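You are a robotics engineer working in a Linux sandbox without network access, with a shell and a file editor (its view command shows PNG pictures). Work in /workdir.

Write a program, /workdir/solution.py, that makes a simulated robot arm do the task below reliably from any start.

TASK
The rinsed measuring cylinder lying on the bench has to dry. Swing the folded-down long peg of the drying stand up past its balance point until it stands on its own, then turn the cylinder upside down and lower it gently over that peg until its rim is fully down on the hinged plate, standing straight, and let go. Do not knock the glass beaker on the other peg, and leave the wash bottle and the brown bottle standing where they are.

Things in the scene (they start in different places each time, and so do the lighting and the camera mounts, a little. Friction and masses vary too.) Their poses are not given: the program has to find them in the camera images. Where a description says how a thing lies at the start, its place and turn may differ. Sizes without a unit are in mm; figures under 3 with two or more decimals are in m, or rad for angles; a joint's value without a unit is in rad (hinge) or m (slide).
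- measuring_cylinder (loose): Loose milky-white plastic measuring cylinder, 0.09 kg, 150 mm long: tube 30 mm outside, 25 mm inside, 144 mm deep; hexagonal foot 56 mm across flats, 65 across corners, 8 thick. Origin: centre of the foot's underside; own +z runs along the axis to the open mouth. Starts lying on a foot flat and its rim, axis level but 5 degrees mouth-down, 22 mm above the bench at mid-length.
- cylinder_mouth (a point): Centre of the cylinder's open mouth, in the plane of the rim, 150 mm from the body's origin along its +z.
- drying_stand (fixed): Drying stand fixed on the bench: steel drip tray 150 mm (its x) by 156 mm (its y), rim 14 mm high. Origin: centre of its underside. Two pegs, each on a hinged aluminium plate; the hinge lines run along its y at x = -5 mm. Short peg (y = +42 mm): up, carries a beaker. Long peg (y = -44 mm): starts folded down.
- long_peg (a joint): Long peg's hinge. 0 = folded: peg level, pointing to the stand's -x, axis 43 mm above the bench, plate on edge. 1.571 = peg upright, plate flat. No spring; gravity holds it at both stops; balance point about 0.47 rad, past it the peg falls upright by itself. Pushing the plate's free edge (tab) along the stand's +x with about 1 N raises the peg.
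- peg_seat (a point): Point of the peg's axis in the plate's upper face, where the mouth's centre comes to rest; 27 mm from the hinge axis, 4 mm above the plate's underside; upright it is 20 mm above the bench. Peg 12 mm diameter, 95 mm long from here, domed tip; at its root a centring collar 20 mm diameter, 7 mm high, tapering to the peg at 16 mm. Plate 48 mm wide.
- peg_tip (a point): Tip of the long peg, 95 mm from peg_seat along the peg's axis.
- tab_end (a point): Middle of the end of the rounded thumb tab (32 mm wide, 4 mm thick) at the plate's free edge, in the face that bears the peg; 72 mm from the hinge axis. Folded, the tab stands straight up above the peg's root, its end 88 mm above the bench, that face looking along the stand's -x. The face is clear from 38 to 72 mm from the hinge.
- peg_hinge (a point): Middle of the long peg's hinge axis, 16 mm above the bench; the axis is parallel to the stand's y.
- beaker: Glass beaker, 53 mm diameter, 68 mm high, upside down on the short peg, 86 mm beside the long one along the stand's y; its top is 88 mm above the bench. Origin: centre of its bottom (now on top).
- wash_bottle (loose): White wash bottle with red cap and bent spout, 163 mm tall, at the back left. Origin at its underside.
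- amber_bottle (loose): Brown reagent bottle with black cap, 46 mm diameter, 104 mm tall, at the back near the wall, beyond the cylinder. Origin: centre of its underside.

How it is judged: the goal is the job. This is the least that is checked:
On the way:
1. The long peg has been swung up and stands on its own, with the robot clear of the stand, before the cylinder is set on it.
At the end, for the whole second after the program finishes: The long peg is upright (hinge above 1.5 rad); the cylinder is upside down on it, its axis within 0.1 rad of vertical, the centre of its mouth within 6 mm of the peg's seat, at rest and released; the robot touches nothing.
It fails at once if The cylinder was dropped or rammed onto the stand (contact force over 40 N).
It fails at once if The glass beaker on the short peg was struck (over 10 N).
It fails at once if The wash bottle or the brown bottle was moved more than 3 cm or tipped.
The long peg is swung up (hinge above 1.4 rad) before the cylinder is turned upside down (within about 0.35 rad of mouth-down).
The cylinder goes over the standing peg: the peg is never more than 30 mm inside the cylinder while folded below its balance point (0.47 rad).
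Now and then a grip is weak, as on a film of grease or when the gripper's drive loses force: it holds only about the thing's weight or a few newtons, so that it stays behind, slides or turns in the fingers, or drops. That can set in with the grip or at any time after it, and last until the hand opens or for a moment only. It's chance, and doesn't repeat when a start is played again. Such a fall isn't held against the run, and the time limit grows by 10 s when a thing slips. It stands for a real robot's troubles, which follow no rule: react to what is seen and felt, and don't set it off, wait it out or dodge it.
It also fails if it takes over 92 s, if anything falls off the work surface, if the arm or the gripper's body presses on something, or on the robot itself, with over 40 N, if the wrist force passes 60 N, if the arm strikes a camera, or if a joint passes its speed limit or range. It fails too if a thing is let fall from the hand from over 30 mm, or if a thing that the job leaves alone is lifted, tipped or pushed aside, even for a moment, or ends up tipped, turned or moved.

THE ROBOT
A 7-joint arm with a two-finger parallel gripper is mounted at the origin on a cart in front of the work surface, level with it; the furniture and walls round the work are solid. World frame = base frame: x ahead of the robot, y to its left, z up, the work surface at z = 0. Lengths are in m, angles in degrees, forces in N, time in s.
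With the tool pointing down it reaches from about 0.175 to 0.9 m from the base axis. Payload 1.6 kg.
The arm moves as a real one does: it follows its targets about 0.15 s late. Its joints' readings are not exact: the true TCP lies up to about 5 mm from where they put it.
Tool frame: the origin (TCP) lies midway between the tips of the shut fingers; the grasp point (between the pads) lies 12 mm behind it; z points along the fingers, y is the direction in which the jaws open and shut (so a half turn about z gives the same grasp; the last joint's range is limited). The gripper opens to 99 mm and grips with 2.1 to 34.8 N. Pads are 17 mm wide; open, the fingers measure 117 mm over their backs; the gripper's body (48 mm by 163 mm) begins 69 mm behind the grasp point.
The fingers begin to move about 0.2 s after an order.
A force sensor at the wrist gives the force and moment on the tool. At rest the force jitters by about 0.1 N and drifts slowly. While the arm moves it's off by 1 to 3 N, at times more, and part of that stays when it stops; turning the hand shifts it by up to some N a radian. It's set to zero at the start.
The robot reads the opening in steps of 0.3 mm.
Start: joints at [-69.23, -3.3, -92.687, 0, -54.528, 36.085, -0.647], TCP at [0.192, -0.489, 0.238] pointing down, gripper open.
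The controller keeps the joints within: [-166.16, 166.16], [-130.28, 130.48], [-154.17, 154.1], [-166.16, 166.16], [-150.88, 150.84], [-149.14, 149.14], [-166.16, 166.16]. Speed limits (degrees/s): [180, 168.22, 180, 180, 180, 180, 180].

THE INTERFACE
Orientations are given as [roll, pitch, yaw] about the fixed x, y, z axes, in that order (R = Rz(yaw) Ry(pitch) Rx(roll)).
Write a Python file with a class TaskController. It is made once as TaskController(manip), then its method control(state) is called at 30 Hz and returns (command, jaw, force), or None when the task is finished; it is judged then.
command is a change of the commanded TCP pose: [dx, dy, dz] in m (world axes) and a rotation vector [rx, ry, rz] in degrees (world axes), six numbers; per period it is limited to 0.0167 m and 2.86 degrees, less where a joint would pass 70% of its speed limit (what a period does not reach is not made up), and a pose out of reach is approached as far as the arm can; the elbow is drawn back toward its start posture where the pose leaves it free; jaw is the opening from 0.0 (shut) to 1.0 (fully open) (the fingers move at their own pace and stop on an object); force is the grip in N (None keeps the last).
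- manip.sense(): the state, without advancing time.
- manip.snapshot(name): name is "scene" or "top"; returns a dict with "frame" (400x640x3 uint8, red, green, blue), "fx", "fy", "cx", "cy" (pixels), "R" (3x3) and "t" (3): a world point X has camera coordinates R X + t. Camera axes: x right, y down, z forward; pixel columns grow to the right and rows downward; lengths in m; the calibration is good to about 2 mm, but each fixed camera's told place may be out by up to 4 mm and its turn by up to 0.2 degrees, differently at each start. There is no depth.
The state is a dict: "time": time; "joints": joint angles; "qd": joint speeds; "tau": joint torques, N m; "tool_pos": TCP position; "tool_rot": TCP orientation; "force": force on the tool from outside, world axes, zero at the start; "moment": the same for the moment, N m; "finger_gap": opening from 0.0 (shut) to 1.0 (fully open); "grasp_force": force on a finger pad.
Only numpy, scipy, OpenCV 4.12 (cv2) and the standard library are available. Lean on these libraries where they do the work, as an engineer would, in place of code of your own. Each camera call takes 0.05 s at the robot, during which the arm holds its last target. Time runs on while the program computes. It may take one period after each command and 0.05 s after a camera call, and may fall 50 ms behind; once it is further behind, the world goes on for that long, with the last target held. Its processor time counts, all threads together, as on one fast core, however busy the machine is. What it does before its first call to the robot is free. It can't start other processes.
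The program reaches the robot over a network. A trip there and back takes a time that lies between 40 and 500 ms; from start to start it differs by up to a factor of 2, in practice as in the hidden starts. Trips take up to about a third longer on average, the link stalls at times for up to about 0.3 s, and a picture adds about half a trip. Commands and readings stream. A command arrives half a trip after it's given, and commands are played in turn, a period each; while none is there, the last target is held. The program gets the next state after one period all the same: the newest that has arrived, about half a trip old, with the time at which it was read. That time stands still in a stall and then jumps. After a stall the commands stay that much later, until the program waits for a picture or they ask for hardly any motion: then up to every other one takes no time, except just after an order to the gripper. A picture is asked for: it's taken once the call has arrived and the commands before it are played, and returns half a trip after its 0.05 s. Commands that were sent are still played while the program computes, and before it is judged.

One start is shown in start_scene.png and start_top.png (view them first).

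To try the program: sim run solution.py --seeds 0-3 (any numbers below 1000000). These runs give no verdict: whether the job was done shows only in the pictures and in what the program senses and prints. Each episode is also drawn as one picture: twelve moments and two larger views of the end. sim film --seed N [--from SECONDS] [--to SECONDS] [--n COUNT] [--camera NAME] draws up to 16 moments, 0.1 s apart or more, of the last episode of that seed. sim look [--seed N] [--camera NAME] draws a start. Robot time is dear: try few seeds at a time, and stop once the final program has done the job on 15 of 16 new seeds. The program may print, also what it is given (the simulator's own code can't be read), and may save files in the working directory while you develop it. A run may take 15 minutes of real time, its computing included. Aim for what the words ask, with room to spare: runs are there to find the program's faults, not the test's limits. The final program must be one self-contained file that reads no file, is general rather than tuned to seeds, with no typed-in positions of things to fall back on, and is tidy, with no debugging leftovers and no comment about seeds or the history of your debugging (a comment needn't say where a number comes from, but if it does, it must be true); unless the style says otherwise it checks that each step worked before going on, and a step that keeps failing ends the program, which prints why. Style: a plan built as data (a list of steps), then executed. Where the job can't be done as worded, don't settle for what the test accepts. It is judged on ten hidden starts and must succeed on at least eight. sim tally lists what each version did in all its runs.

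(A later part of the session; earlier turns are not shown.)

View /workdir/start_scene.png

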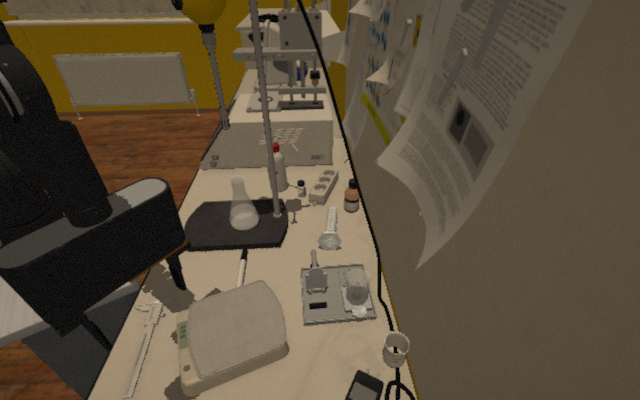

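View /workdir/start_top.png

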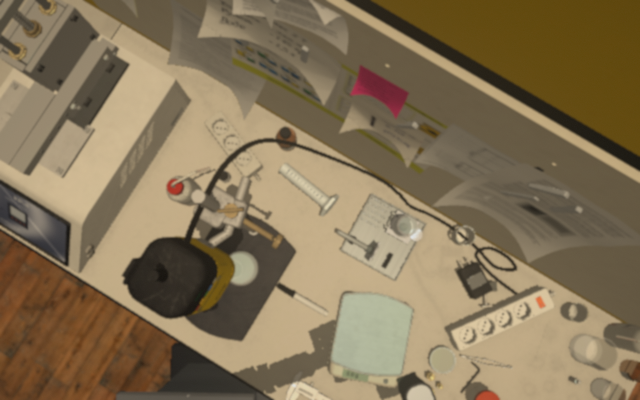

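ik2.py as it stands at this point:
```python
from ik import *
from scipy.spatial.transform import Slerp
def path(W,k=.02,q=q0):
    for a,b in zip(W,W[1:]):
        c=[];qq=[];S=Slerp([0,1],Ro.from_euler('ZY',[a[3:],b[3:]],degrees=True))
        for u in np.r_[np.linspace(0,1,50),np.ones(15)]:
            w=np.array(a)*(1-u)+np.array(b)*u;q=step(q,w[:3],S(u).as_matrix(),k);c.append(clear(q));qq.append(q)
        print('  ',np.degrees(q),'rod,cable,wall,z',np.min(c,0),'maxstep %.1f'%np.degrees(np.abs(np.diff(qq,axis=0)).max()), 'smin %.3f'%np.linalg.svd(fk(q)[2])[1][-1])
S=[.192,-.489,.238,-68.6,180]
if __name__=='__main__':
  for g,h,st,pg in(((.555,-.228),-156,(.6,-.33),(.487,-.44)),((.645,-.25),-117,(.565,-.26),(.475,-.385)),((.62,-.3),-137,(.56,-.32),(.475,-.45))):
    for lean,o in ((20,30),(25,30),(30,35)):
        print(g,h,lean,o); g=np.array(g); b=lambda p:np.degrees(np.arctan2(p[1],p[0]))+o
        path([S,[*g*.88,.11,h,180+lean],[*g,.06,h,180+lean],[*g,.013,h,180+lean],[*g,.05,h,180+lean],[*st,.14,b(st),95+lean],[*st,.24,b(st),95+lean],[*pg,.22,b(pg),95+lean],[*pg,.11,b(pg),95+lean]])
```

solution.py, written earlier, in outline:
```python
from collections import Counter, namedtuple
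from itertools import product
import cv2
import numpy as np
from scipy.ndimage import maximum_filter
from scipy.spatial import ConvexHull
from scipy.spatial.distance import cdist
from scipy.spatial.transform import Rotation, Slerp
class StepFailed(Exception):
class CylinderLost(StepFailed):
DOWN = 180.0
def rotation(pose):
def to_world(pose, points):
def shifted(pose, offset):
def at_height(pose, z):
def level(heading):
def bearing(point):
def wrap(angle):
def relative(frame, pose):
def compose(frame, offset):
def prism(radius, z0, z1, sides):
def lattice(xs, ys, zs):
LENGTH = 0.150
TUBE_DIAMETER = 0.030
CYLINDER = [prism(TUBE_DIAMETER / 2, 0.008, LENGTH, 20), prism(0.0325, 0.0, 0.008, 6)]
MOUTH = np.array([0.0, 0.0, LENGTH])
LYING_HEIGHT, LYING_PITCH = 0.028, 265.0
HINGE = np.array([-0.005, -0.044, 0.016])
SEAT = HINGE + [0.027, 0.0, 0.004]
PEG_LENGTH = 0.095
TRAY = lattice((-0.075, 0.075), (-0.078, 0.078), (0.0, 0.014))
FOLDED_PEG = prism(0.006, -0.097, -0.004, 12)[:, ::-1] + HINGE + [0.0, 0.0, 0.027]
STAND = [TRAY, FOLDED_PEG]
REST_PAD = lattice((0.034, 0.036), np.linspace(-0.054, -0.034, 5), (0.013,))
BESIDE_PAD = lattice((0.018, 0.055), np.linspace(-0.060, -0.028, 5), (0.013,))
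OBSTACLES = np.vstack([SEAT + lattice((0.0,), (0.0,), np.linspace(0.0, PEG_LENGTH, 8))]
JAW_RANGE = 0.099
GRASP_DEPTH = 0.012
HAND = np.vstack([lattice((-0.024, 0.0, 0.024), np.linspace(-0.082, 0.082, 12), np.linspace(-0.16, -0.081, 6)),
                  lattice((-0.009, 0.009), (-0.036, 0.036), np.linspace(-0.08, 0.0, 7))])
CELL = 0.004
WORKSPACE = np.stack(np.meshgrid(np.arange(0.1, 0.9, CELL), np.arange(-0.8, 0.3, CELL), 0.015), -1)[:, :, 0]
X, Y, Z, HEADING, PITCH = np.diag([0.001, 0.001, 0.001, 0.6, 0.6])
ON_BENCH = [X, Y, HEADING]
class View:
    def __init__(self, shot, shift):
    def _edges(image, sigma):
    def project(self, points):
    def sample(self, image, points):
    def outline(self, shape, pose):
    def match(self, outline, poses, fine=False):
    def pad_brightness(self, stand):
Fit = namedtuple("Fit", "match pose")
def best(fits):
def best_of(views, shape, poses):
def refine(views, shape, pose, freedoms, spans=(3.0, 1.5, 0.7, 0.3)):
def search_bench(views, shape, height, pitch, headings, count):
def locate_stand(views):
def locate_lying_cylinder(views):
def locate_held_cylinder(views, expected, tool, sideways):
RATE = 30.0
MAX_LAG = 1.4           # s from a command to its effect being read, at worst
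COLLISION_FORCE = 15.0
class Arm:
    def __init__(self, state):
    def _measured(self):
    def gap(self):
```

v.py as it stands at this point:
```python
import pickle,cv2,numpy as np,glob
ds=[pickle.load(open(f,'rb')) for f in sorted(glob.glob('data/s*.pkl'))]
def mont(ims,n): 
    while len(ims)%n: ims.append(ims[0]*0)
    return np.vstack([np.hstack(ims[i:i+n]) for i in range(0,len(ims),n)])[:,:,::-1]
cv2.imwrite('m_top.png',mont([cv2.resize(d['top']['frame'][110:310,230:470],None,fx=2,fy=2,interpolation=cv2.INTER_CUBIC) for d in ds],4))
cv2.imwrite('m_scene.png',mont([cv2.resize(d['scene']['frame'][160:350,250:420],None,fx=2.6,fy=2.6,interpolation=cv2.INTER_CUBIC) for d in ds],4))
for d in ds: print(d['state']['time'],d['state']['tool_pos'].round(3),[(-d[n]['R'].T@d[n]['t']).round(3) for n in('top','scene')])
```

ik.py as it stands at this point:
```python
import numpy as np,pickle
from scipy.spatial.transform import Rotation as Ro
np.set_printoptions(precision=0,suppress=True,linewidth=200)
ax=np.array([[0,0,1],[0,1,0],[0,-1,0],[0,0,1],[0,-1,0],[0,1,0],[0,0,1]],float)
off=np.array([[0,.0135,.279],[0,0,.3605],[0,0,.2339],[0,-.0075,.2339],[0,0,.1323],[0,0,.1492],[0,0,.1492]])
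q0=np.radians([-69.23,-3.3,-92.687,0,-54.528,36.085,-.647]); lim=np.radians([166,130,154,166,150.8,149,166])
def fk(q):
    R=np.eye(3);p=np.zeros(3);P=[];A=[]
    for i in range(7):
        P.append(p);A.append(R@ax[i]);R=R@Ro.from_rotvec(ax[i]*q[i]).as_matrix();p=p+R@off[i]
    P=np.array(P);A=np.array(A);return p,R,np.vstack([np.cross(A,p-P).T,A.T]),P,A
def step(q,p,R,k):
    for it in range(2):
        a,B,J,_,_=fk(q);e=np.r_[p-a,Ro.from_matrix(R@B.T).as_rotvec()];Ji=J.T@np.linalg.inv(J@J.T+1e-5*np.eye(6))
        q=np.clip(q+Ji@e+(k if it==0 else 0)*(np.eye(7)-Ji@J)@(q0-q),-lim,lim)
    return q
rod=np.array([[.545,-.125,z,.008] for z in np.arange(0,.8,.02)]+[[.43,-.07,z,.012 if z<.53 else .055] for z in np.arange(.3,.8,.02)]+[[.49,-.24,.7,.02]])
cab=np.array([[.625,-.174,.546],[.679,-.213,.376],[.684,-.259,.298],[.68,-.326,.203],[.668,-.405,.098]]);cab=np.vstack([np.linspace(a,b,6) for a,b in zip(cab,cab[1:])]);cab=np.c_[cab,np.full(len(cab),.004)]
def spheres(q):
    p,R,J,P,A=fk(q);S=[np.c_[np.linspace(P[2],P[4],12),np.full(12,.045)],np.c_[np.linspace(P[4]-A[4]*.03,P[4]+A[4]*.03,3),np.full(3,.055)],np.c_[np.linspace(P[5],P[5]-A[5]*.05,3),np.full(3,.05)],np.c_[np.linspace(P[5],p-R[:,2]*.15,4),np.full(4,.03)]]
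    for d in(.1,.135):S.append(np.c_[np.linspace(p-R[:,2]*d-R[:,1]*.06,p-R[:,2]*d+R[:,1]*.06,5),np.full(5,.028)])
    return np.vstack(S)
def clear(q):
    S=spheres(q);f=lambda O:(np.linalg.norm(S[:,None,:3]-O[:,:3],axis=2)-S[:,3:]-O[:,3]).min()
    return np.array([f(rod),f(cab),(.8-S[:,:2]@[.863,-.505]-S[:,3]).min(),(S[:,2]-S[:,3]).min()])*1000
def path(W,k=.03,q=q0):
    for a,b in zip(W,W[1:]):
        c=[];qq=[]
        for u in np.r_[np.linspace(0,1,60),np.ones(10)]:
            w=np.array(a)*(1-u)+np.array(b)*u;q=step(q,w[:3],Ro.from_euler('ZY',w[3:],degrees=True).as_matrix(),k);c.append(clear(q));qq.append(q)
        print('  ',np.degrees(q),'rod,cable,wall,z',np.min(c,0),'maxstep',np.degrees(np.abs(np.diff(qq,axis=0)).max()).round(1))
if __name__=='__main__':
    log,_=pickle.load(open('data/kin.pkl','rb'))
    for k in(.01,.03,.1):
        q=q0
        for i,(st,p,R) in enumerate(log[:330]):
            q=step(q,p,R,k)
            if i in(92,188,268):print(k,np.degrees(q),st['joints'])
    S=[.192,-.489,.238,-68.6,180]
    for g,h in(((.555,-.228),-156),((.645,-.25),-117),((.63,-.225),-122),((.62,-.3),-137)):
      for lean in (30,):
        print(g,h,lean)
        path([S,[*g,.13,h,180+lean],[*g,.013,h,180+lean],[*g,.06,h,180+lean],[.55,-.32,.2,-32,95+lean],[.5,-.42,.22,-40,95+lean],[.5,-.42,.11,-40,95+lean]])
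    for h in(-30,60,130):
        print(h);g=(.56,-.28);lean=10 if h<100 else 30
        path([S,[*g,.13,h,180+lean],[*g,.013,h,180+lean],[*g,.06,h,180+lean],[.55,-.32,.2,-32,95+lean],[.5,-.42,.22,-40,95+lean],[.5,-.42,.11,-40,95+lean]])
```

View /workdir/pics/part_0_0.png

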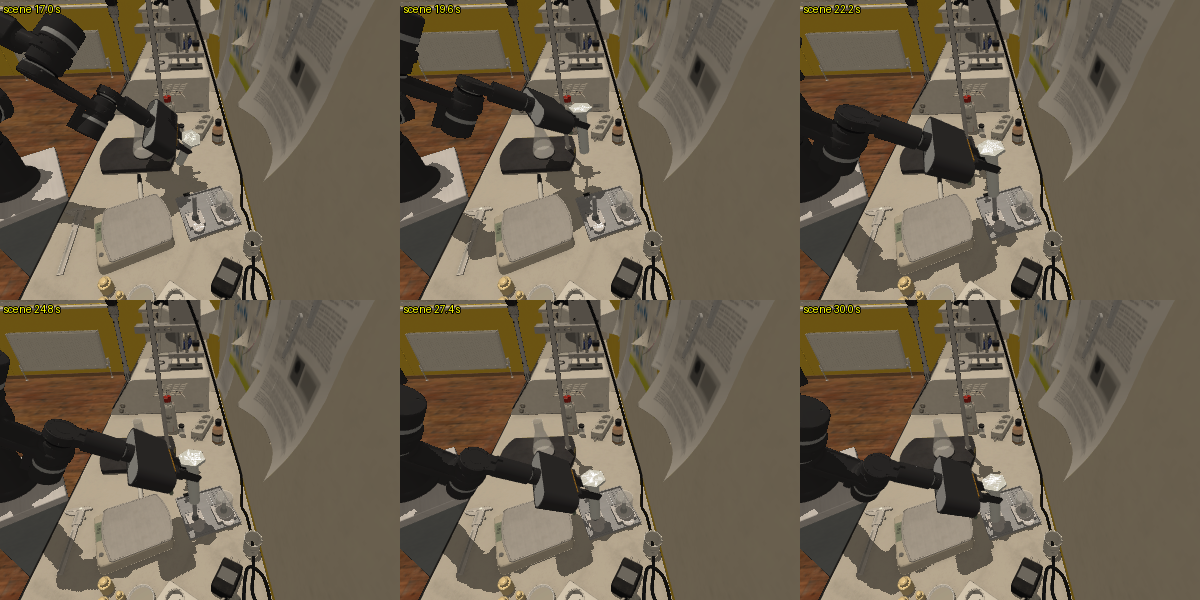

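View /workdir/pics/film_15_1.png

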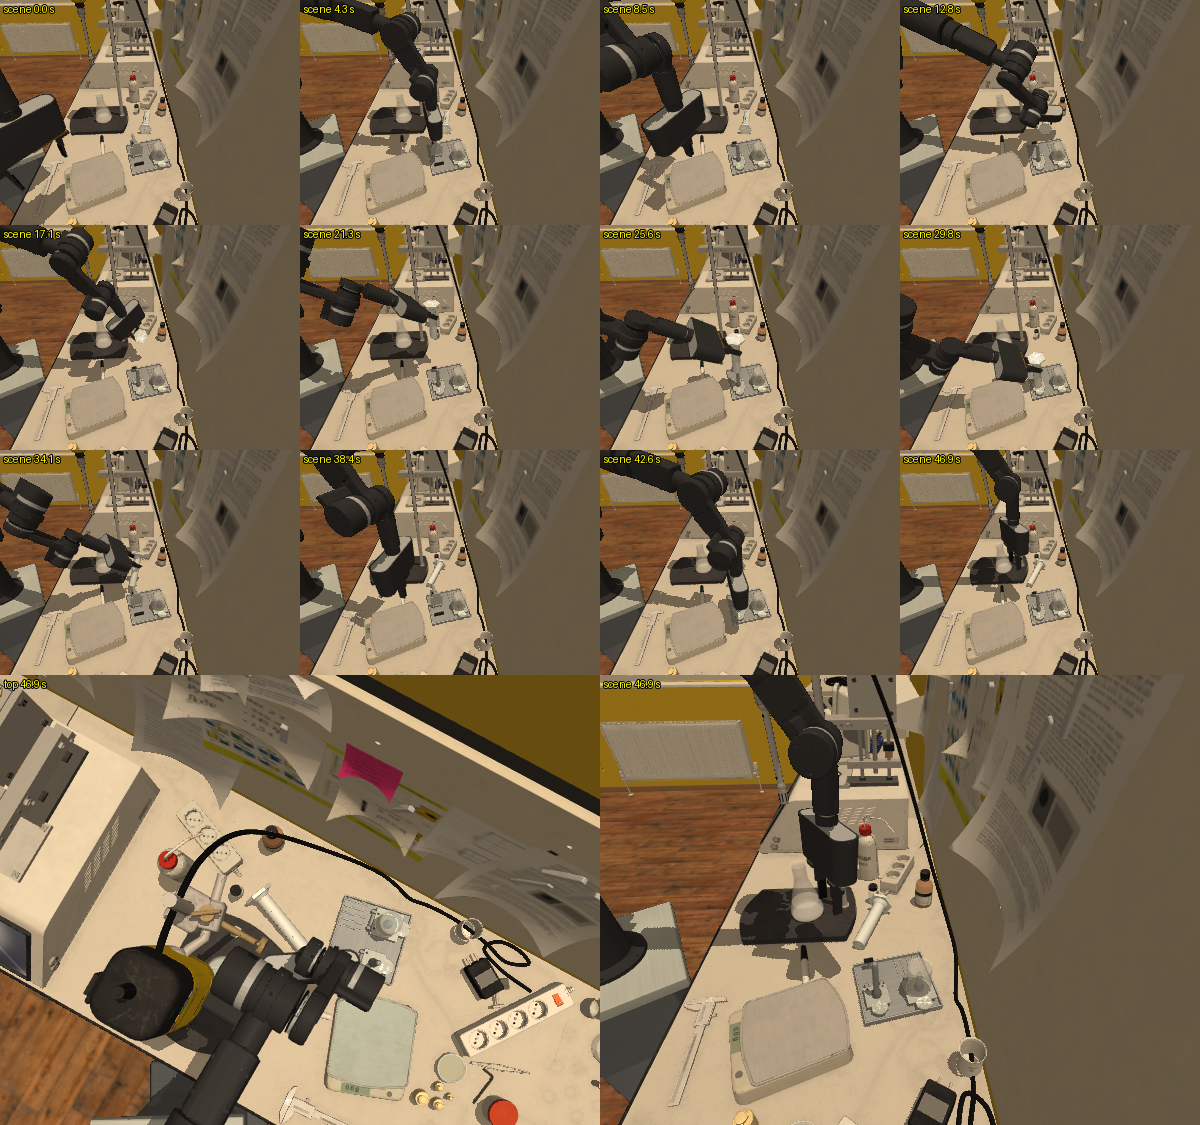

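```bash
cd /workdir; cat > sv.py <<'E'
import pickle,glob,cv2,numpy as np
from solution import *
ds=[pickle.load(open(f,'rb')) for f in sorted(glob.glob('data/s*.pkl'))]
T=[View(d['top'],np.zeros(3)) for d in ds];S=[View(d['scene'],np.zeros(3)) for d in ds]
def avg(V,n,g): return np.mean([v.sample(d[n]['frame'],g) for v,d in zip(V,ds)],0).astype(np.uint8)
def plan(z,V,n,x0=.72,y0=0.0,w=.5):
    g=np.stack(np.meshgrid(np.arange(x0,x0-.4,-.0008),np.arange(y0,y0-w,-.0008),z,indexing='ij'),-1)[:,:,0]; im=avg(V,n,g); im=(255*(im/255.)**.7).astype(np.uint8)
    for x in np.arange(.35,.72,.05):
        for y in np.arange(-.45,0,.05):
            p=(int((y0-y)/.0008),int((x0-x)/.0008)); cv2.circle(im,p,1,(255,0,0),-1)
            if round(x*100)%10==0 and round(y*100)%10==0: cv2.putText(im,'%.1f,%.1f'%(x,y),p,0,.33,(0,0,255))
    cv2.putText(im,'%s z=%.2f'%(n,z),(5,15),0,.6,(0,255,0));return im
im=np.vstack([np.hstack([plan(.02,T,'top'),plan(.02,S,'scene'),plan(.55,T,'top')]),np.hstack([plan(z,T,'top') for z in(.62,.7,.78)])])
cv2.imwrite('m.png',im[:,:,::-1])
E
python3 sv.py
```

View /workdir/m.png

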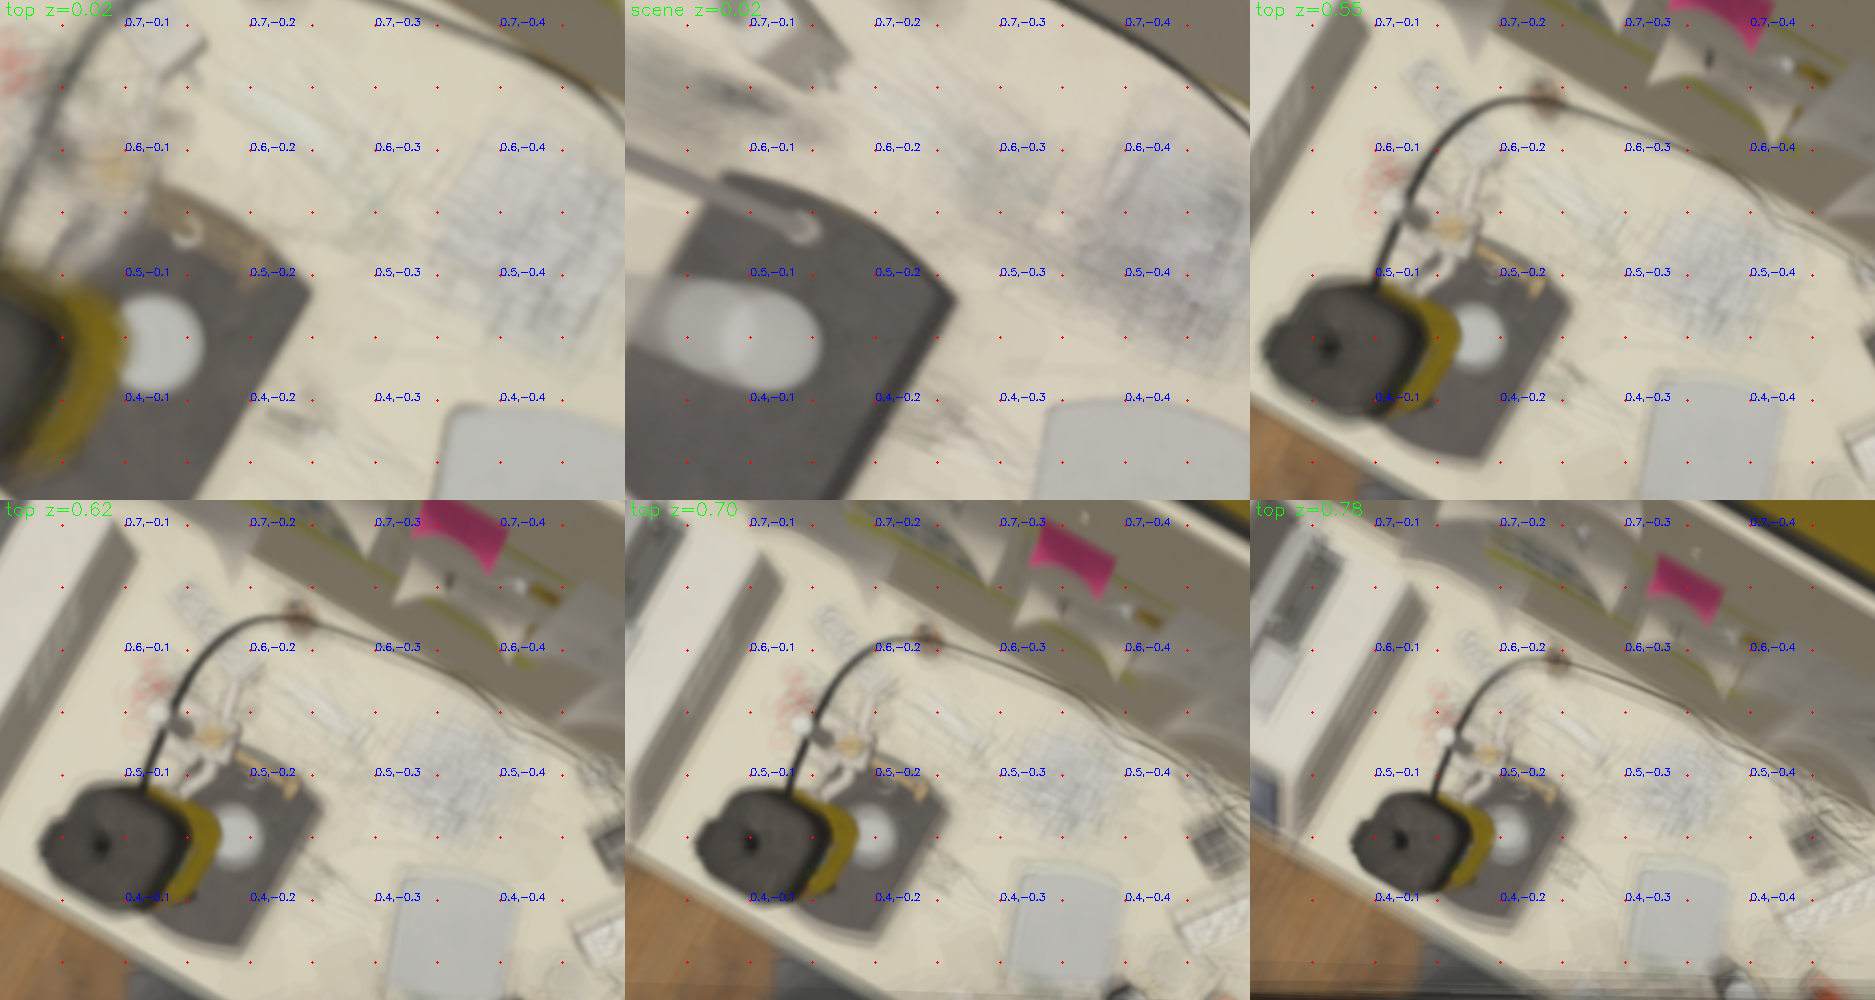

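```bash
cd /workdir; python3 - <<'E'
s=open('ik.py').read()
a=s.index('rod=np.array');b=s.index('cab=np.array')
s=s[:a]+'''rod=np.array([[.535,-.147,z,.008] for z in np.arange(0,.74,.01)]+[[.445,-.118,z,.012 if z<.55 else .05] for z in np.arange(.3,.8,.02)]+[[*p,.6,.018] for p in np.linspace([.535,-.16],[.49,-.228],5)]+[[.57,-.175,.6,.018],[.53,-.16,.6,.035],[.445,-.12,.04,.04],[.445,-.12,.12,.02]])
'''+s[b:]
s=s.replace("for d in(.1,.135):","for d in(.093,.12,.145):").replace("np.full(5,.028)","np.full(5,.024)")
open('ik.py','w').write(s)
E
cat > ik3.py <<'E'
from ik2 import *
import solution as so
L=[.315,-.465,.2,-56,180]
def plan(foot,h,lean,st,pg):
    ly=np.array([*foot,.028,h,265.]);pitch=180+lean-265
    hold=np.r_[so.rotation([0,0,0,0,pitch]).apply([0,0,.012])+[0,0,.048],0,pitch];g=so.compose(ly,hold)
    ab=so.shifted(g,so.rotation(g).apply([0,0,-.05]));hi=so.at_height(so.shifted(ab,-.05*so.level(so.bearing(ab))),.15)
    cl=so.shifted(g,[0,0,.065]-.025*so.level(so.bearing(g)))
    md=lambda m:so.compose(np.r_[np.array(m)+[0,0,.15],so.bearing(m)+30,180],hold)
    return [S,L,hi,ab,g,cl,md([*st,.06]),md([*st,.155]),md([*pg,.155]),md([*pg,.02])]
for f,h,st,pg in(((.528,-.288),-156,(.60,-.33),(.487,-.44)),((.6156,-.307),-117,(.565,-.26),(.475,-.385)),((.5415,-.2836),-138,(.59,-.325),(.475,-.43)),((.535,-.265),-120,(.56,-.3),(.475,-.43))):
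    print(f,h);path(plan(f,h,30,st,pg))
print('collisions');path([S,L,[.43,-.26,.15,90,190]]);path([S,L,[.535,-.21,.15,38,190]])
E
python3 ik3.py
```

```text
(0.528, -0.288) -156
   [-56.   3. -91.   0. -51.  35.  -0.] rod,cable,wall,z [175. 316. 243. 269.] maxstep 0.3 smin 0.245
   [ -47.   -4. -109.   31.  -49.   19.   99.] rod,cable,wall,z [ 80. 162. 179. 207.] maxstep 2.1 smin 0.249
   [ -45.   10. -106.   34.  -42.   15.   94.] rod,cable,wall,z [ 73. 111. 136. 113.] maxstep 0.3 smin 0.249
   [ -42.   15. -106.   36.  -40.   12.   93.] rod,cable,wall,z [ 55.  96. 122.  70.] maxstep 0.1 smin 0.247
   [ -43.    6. -108.   33.  -44.   14.   97.] rod,cable,wall,z [ 54.  96. 122.  70.] maxstep 0.2 smin 0.249
   [ -51.    0. -119.   69.  -33.   12.  -98.] rod,cable,wall,z [ 55.  80. 117. 129.] maxstep 5.6 smin 0.193
   [ -52.   -7. -114.   58.  -37.   13.  -83.] rod,cable,wall,z [ 92. 119. 117. 184.] maxstep 0.3 smin 0.218
   [ -66.  -12. -118.   58.  -37.   14.  -84.] rod,cable,wall,z [ 92. 124. 117. 279.] maxstep 0.3 smin 0.218
   [ -66.    0. -125.   73.  -32.   12. -106.] rod,cable,wall,z [208. 212. 178. 144.] maxstep 0.5 smin 0.179
(0.6156, -0.307) -117
   [-56.   3. -91.   0. -51.  35.  -0.] rod,cable,wall,z [175. 316. 243. 269.] maxstep 0.3 smin 0.245
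   [-42.  20. -83.  29. -48.  39.  71.] rod,cable,wall,z [ 88.  40.  77. 207.] maxstep 1.7 smin 0.232
   [-41.  32. -78.  30. -42.  37.  68.] rod,cable,wall,z [ 88.  -7.  27. 113.] maxstep 0.3 smin 0.222
   [-39.  35. -79.  30. -41.  34.  68.] rod,cable,wall,z [96. -8. 27. 70.] maxstep 0.1 smin 0.223
   [-39.  27. -82.  30. -44.  35.  70.] rod,cable,wall,z [85. -5. 29. 70.] maxstep 0.2 smin 0.229
   [ -51.  -10. -128.   67.  -35.   12.  -99.] rod,cable,wall,z [ 23.   8.  53. 135.] maxstep 5.2 smin 0.185
   [ -51.  -17. -123.   58.  -39.   14.  -84.] rod,cable,wall,z [ 40. 148. 176. 184.] maxstep 0.3 smin 0.214
   [ -66.  -20. -125.   57.  -38.   16.  -84.] rod,cable,wall,z [ 41. 157. 176. 279.] maxstep 0.3 smin 0.212
   [ -66.   -7. -132.   72.  -32.   14. -106.] rod,cable,wall,z [159. 232. 212. 144.] maxstep 0.5 smin 0.171
(0.5415, -0.2836) -138
   [-56.   3. -91.   0. -51.  35.  -0.] rod,cable,wall,z [175. 316. 243. 269.] maxstep 0.3 smin 0.245
   [ -47.    3. -102.   31.  -50.   26.   84.] rod,cable,wall,z [ 92. 130. 163. 207.] maxstep 1.9 smin 0.249
   [-44.  16. -99.  33. -44.  23.  80.] rod,cable,wall,z [ 82.  82. 114. 113.] maxstep 0.3 smin 0.246
   [-42.  20. -99.  34. -42.  20.  79.] rod,cable,wall,z [ 60.  79. 106.  70.] maxstep 0.1 smin 0.246
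   [ -43.   12. -101.   33.  -46.   22.   82.] rod,cable,wall,z [ 59.  79. 106.  70.] maxstep 0.2 smin 0.248
   [ -52.   -1. -121.   68.  -33.   11.  -98.] rod,cable,wall,z [ 58.  73. 124. 135.] maxstep 5.4 smin 0.192
   [ -52.   -9. -116.   58.  -38.   13.  -83.] rod,cable,wall,z [ 88. 128. 128. 184.] maxstep 0.3 smin 0.218
   [ -67.  -14. -121.   58.  -38.   15.  -84.] rod,cable,wall,z [ 88. 134. 128. 279.] maxstep 0.3 smin 0.216
   [ -67.   -2. -127.   73.  -32.   13. -106.] rod,cable,wall,z [199. 224. 193. 144.] maxstep 0.5 smin 0.177
(0.535, -0.265) -120
   [-56.   3. -91.   0. -51.  35.  -0.] rod,cable,wall,z [175. 316. 243. 269.] maxstep 0.3 smin 0.245
   [-45.   7. -98.  29. -52.  33.  70.] rod,cable,wall,z [ 94. 122. 170. 207.] maxstep 1.6 smin 0.248
   [-43.  20. -94.  30. -46.  30.  67.] rod,cable,wall,z [ 88.  82. 120. 113.] maxstep 0.3 smin 0.244
   [-41.  23. -95.  31. -44.  27.  66.] rod,cable,wall,z [ 63.  81. 120.  70.] maxstep 0.1 smin 0.245
   [-42.  14. -98.  30. -48.  28.  69.] rod,cable,wall,z [ 63.  82. 120.  70.] maxstep 0.2 smin 0.247
   [ -54.   -8. -127.   68.  -34.   13.  -99.] rod,cable,wall,z [ 43.  93. 144. 135.] maxstep 5.3 smin 0.187
   [ -54.  -15. -121.   58.  -39.   14.  -84.] rod,cable,wall,z [ 72. 157. 165. 184.] maxstep 0.3 smin 0.216
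   [ -67.  -15. -121.   58.  -37.   15.  -84.] rod,cable,wall,z [ 73. 164. 165. 279.] maxstep 0.3 smin 0.216
   [ -67.   -2. -127.   73.  -32.   13. -106.] rod,cable,wall,z [199. 224. 193. 144.] maxstep 0.5 smin 0.177
collisions
   [-56.   3. -91.   0. -51.  35.  -0.] rod,cable,wall,z [175. 316. 243. 269.] maxstep 0.3 smin 0.245
   [ -25.   -8. -107.   -9.  -51.   25. -113.] rod,cable,wall,z [-46. 164. 216. 218.] maxstep 2.4 smin 0.253
   [-56.   3. -91.   0. -51.  35.  -0.] rod,cable,wall,z [175. 316. 243. 269.] maxstep 0.3 smin 0.245
   [-16.  12. -88.  -8. -49.  37. -53.] rod,cable,wall,z [-80.  25. 143. 218.] maxstep 1.2 smin 0.241
```

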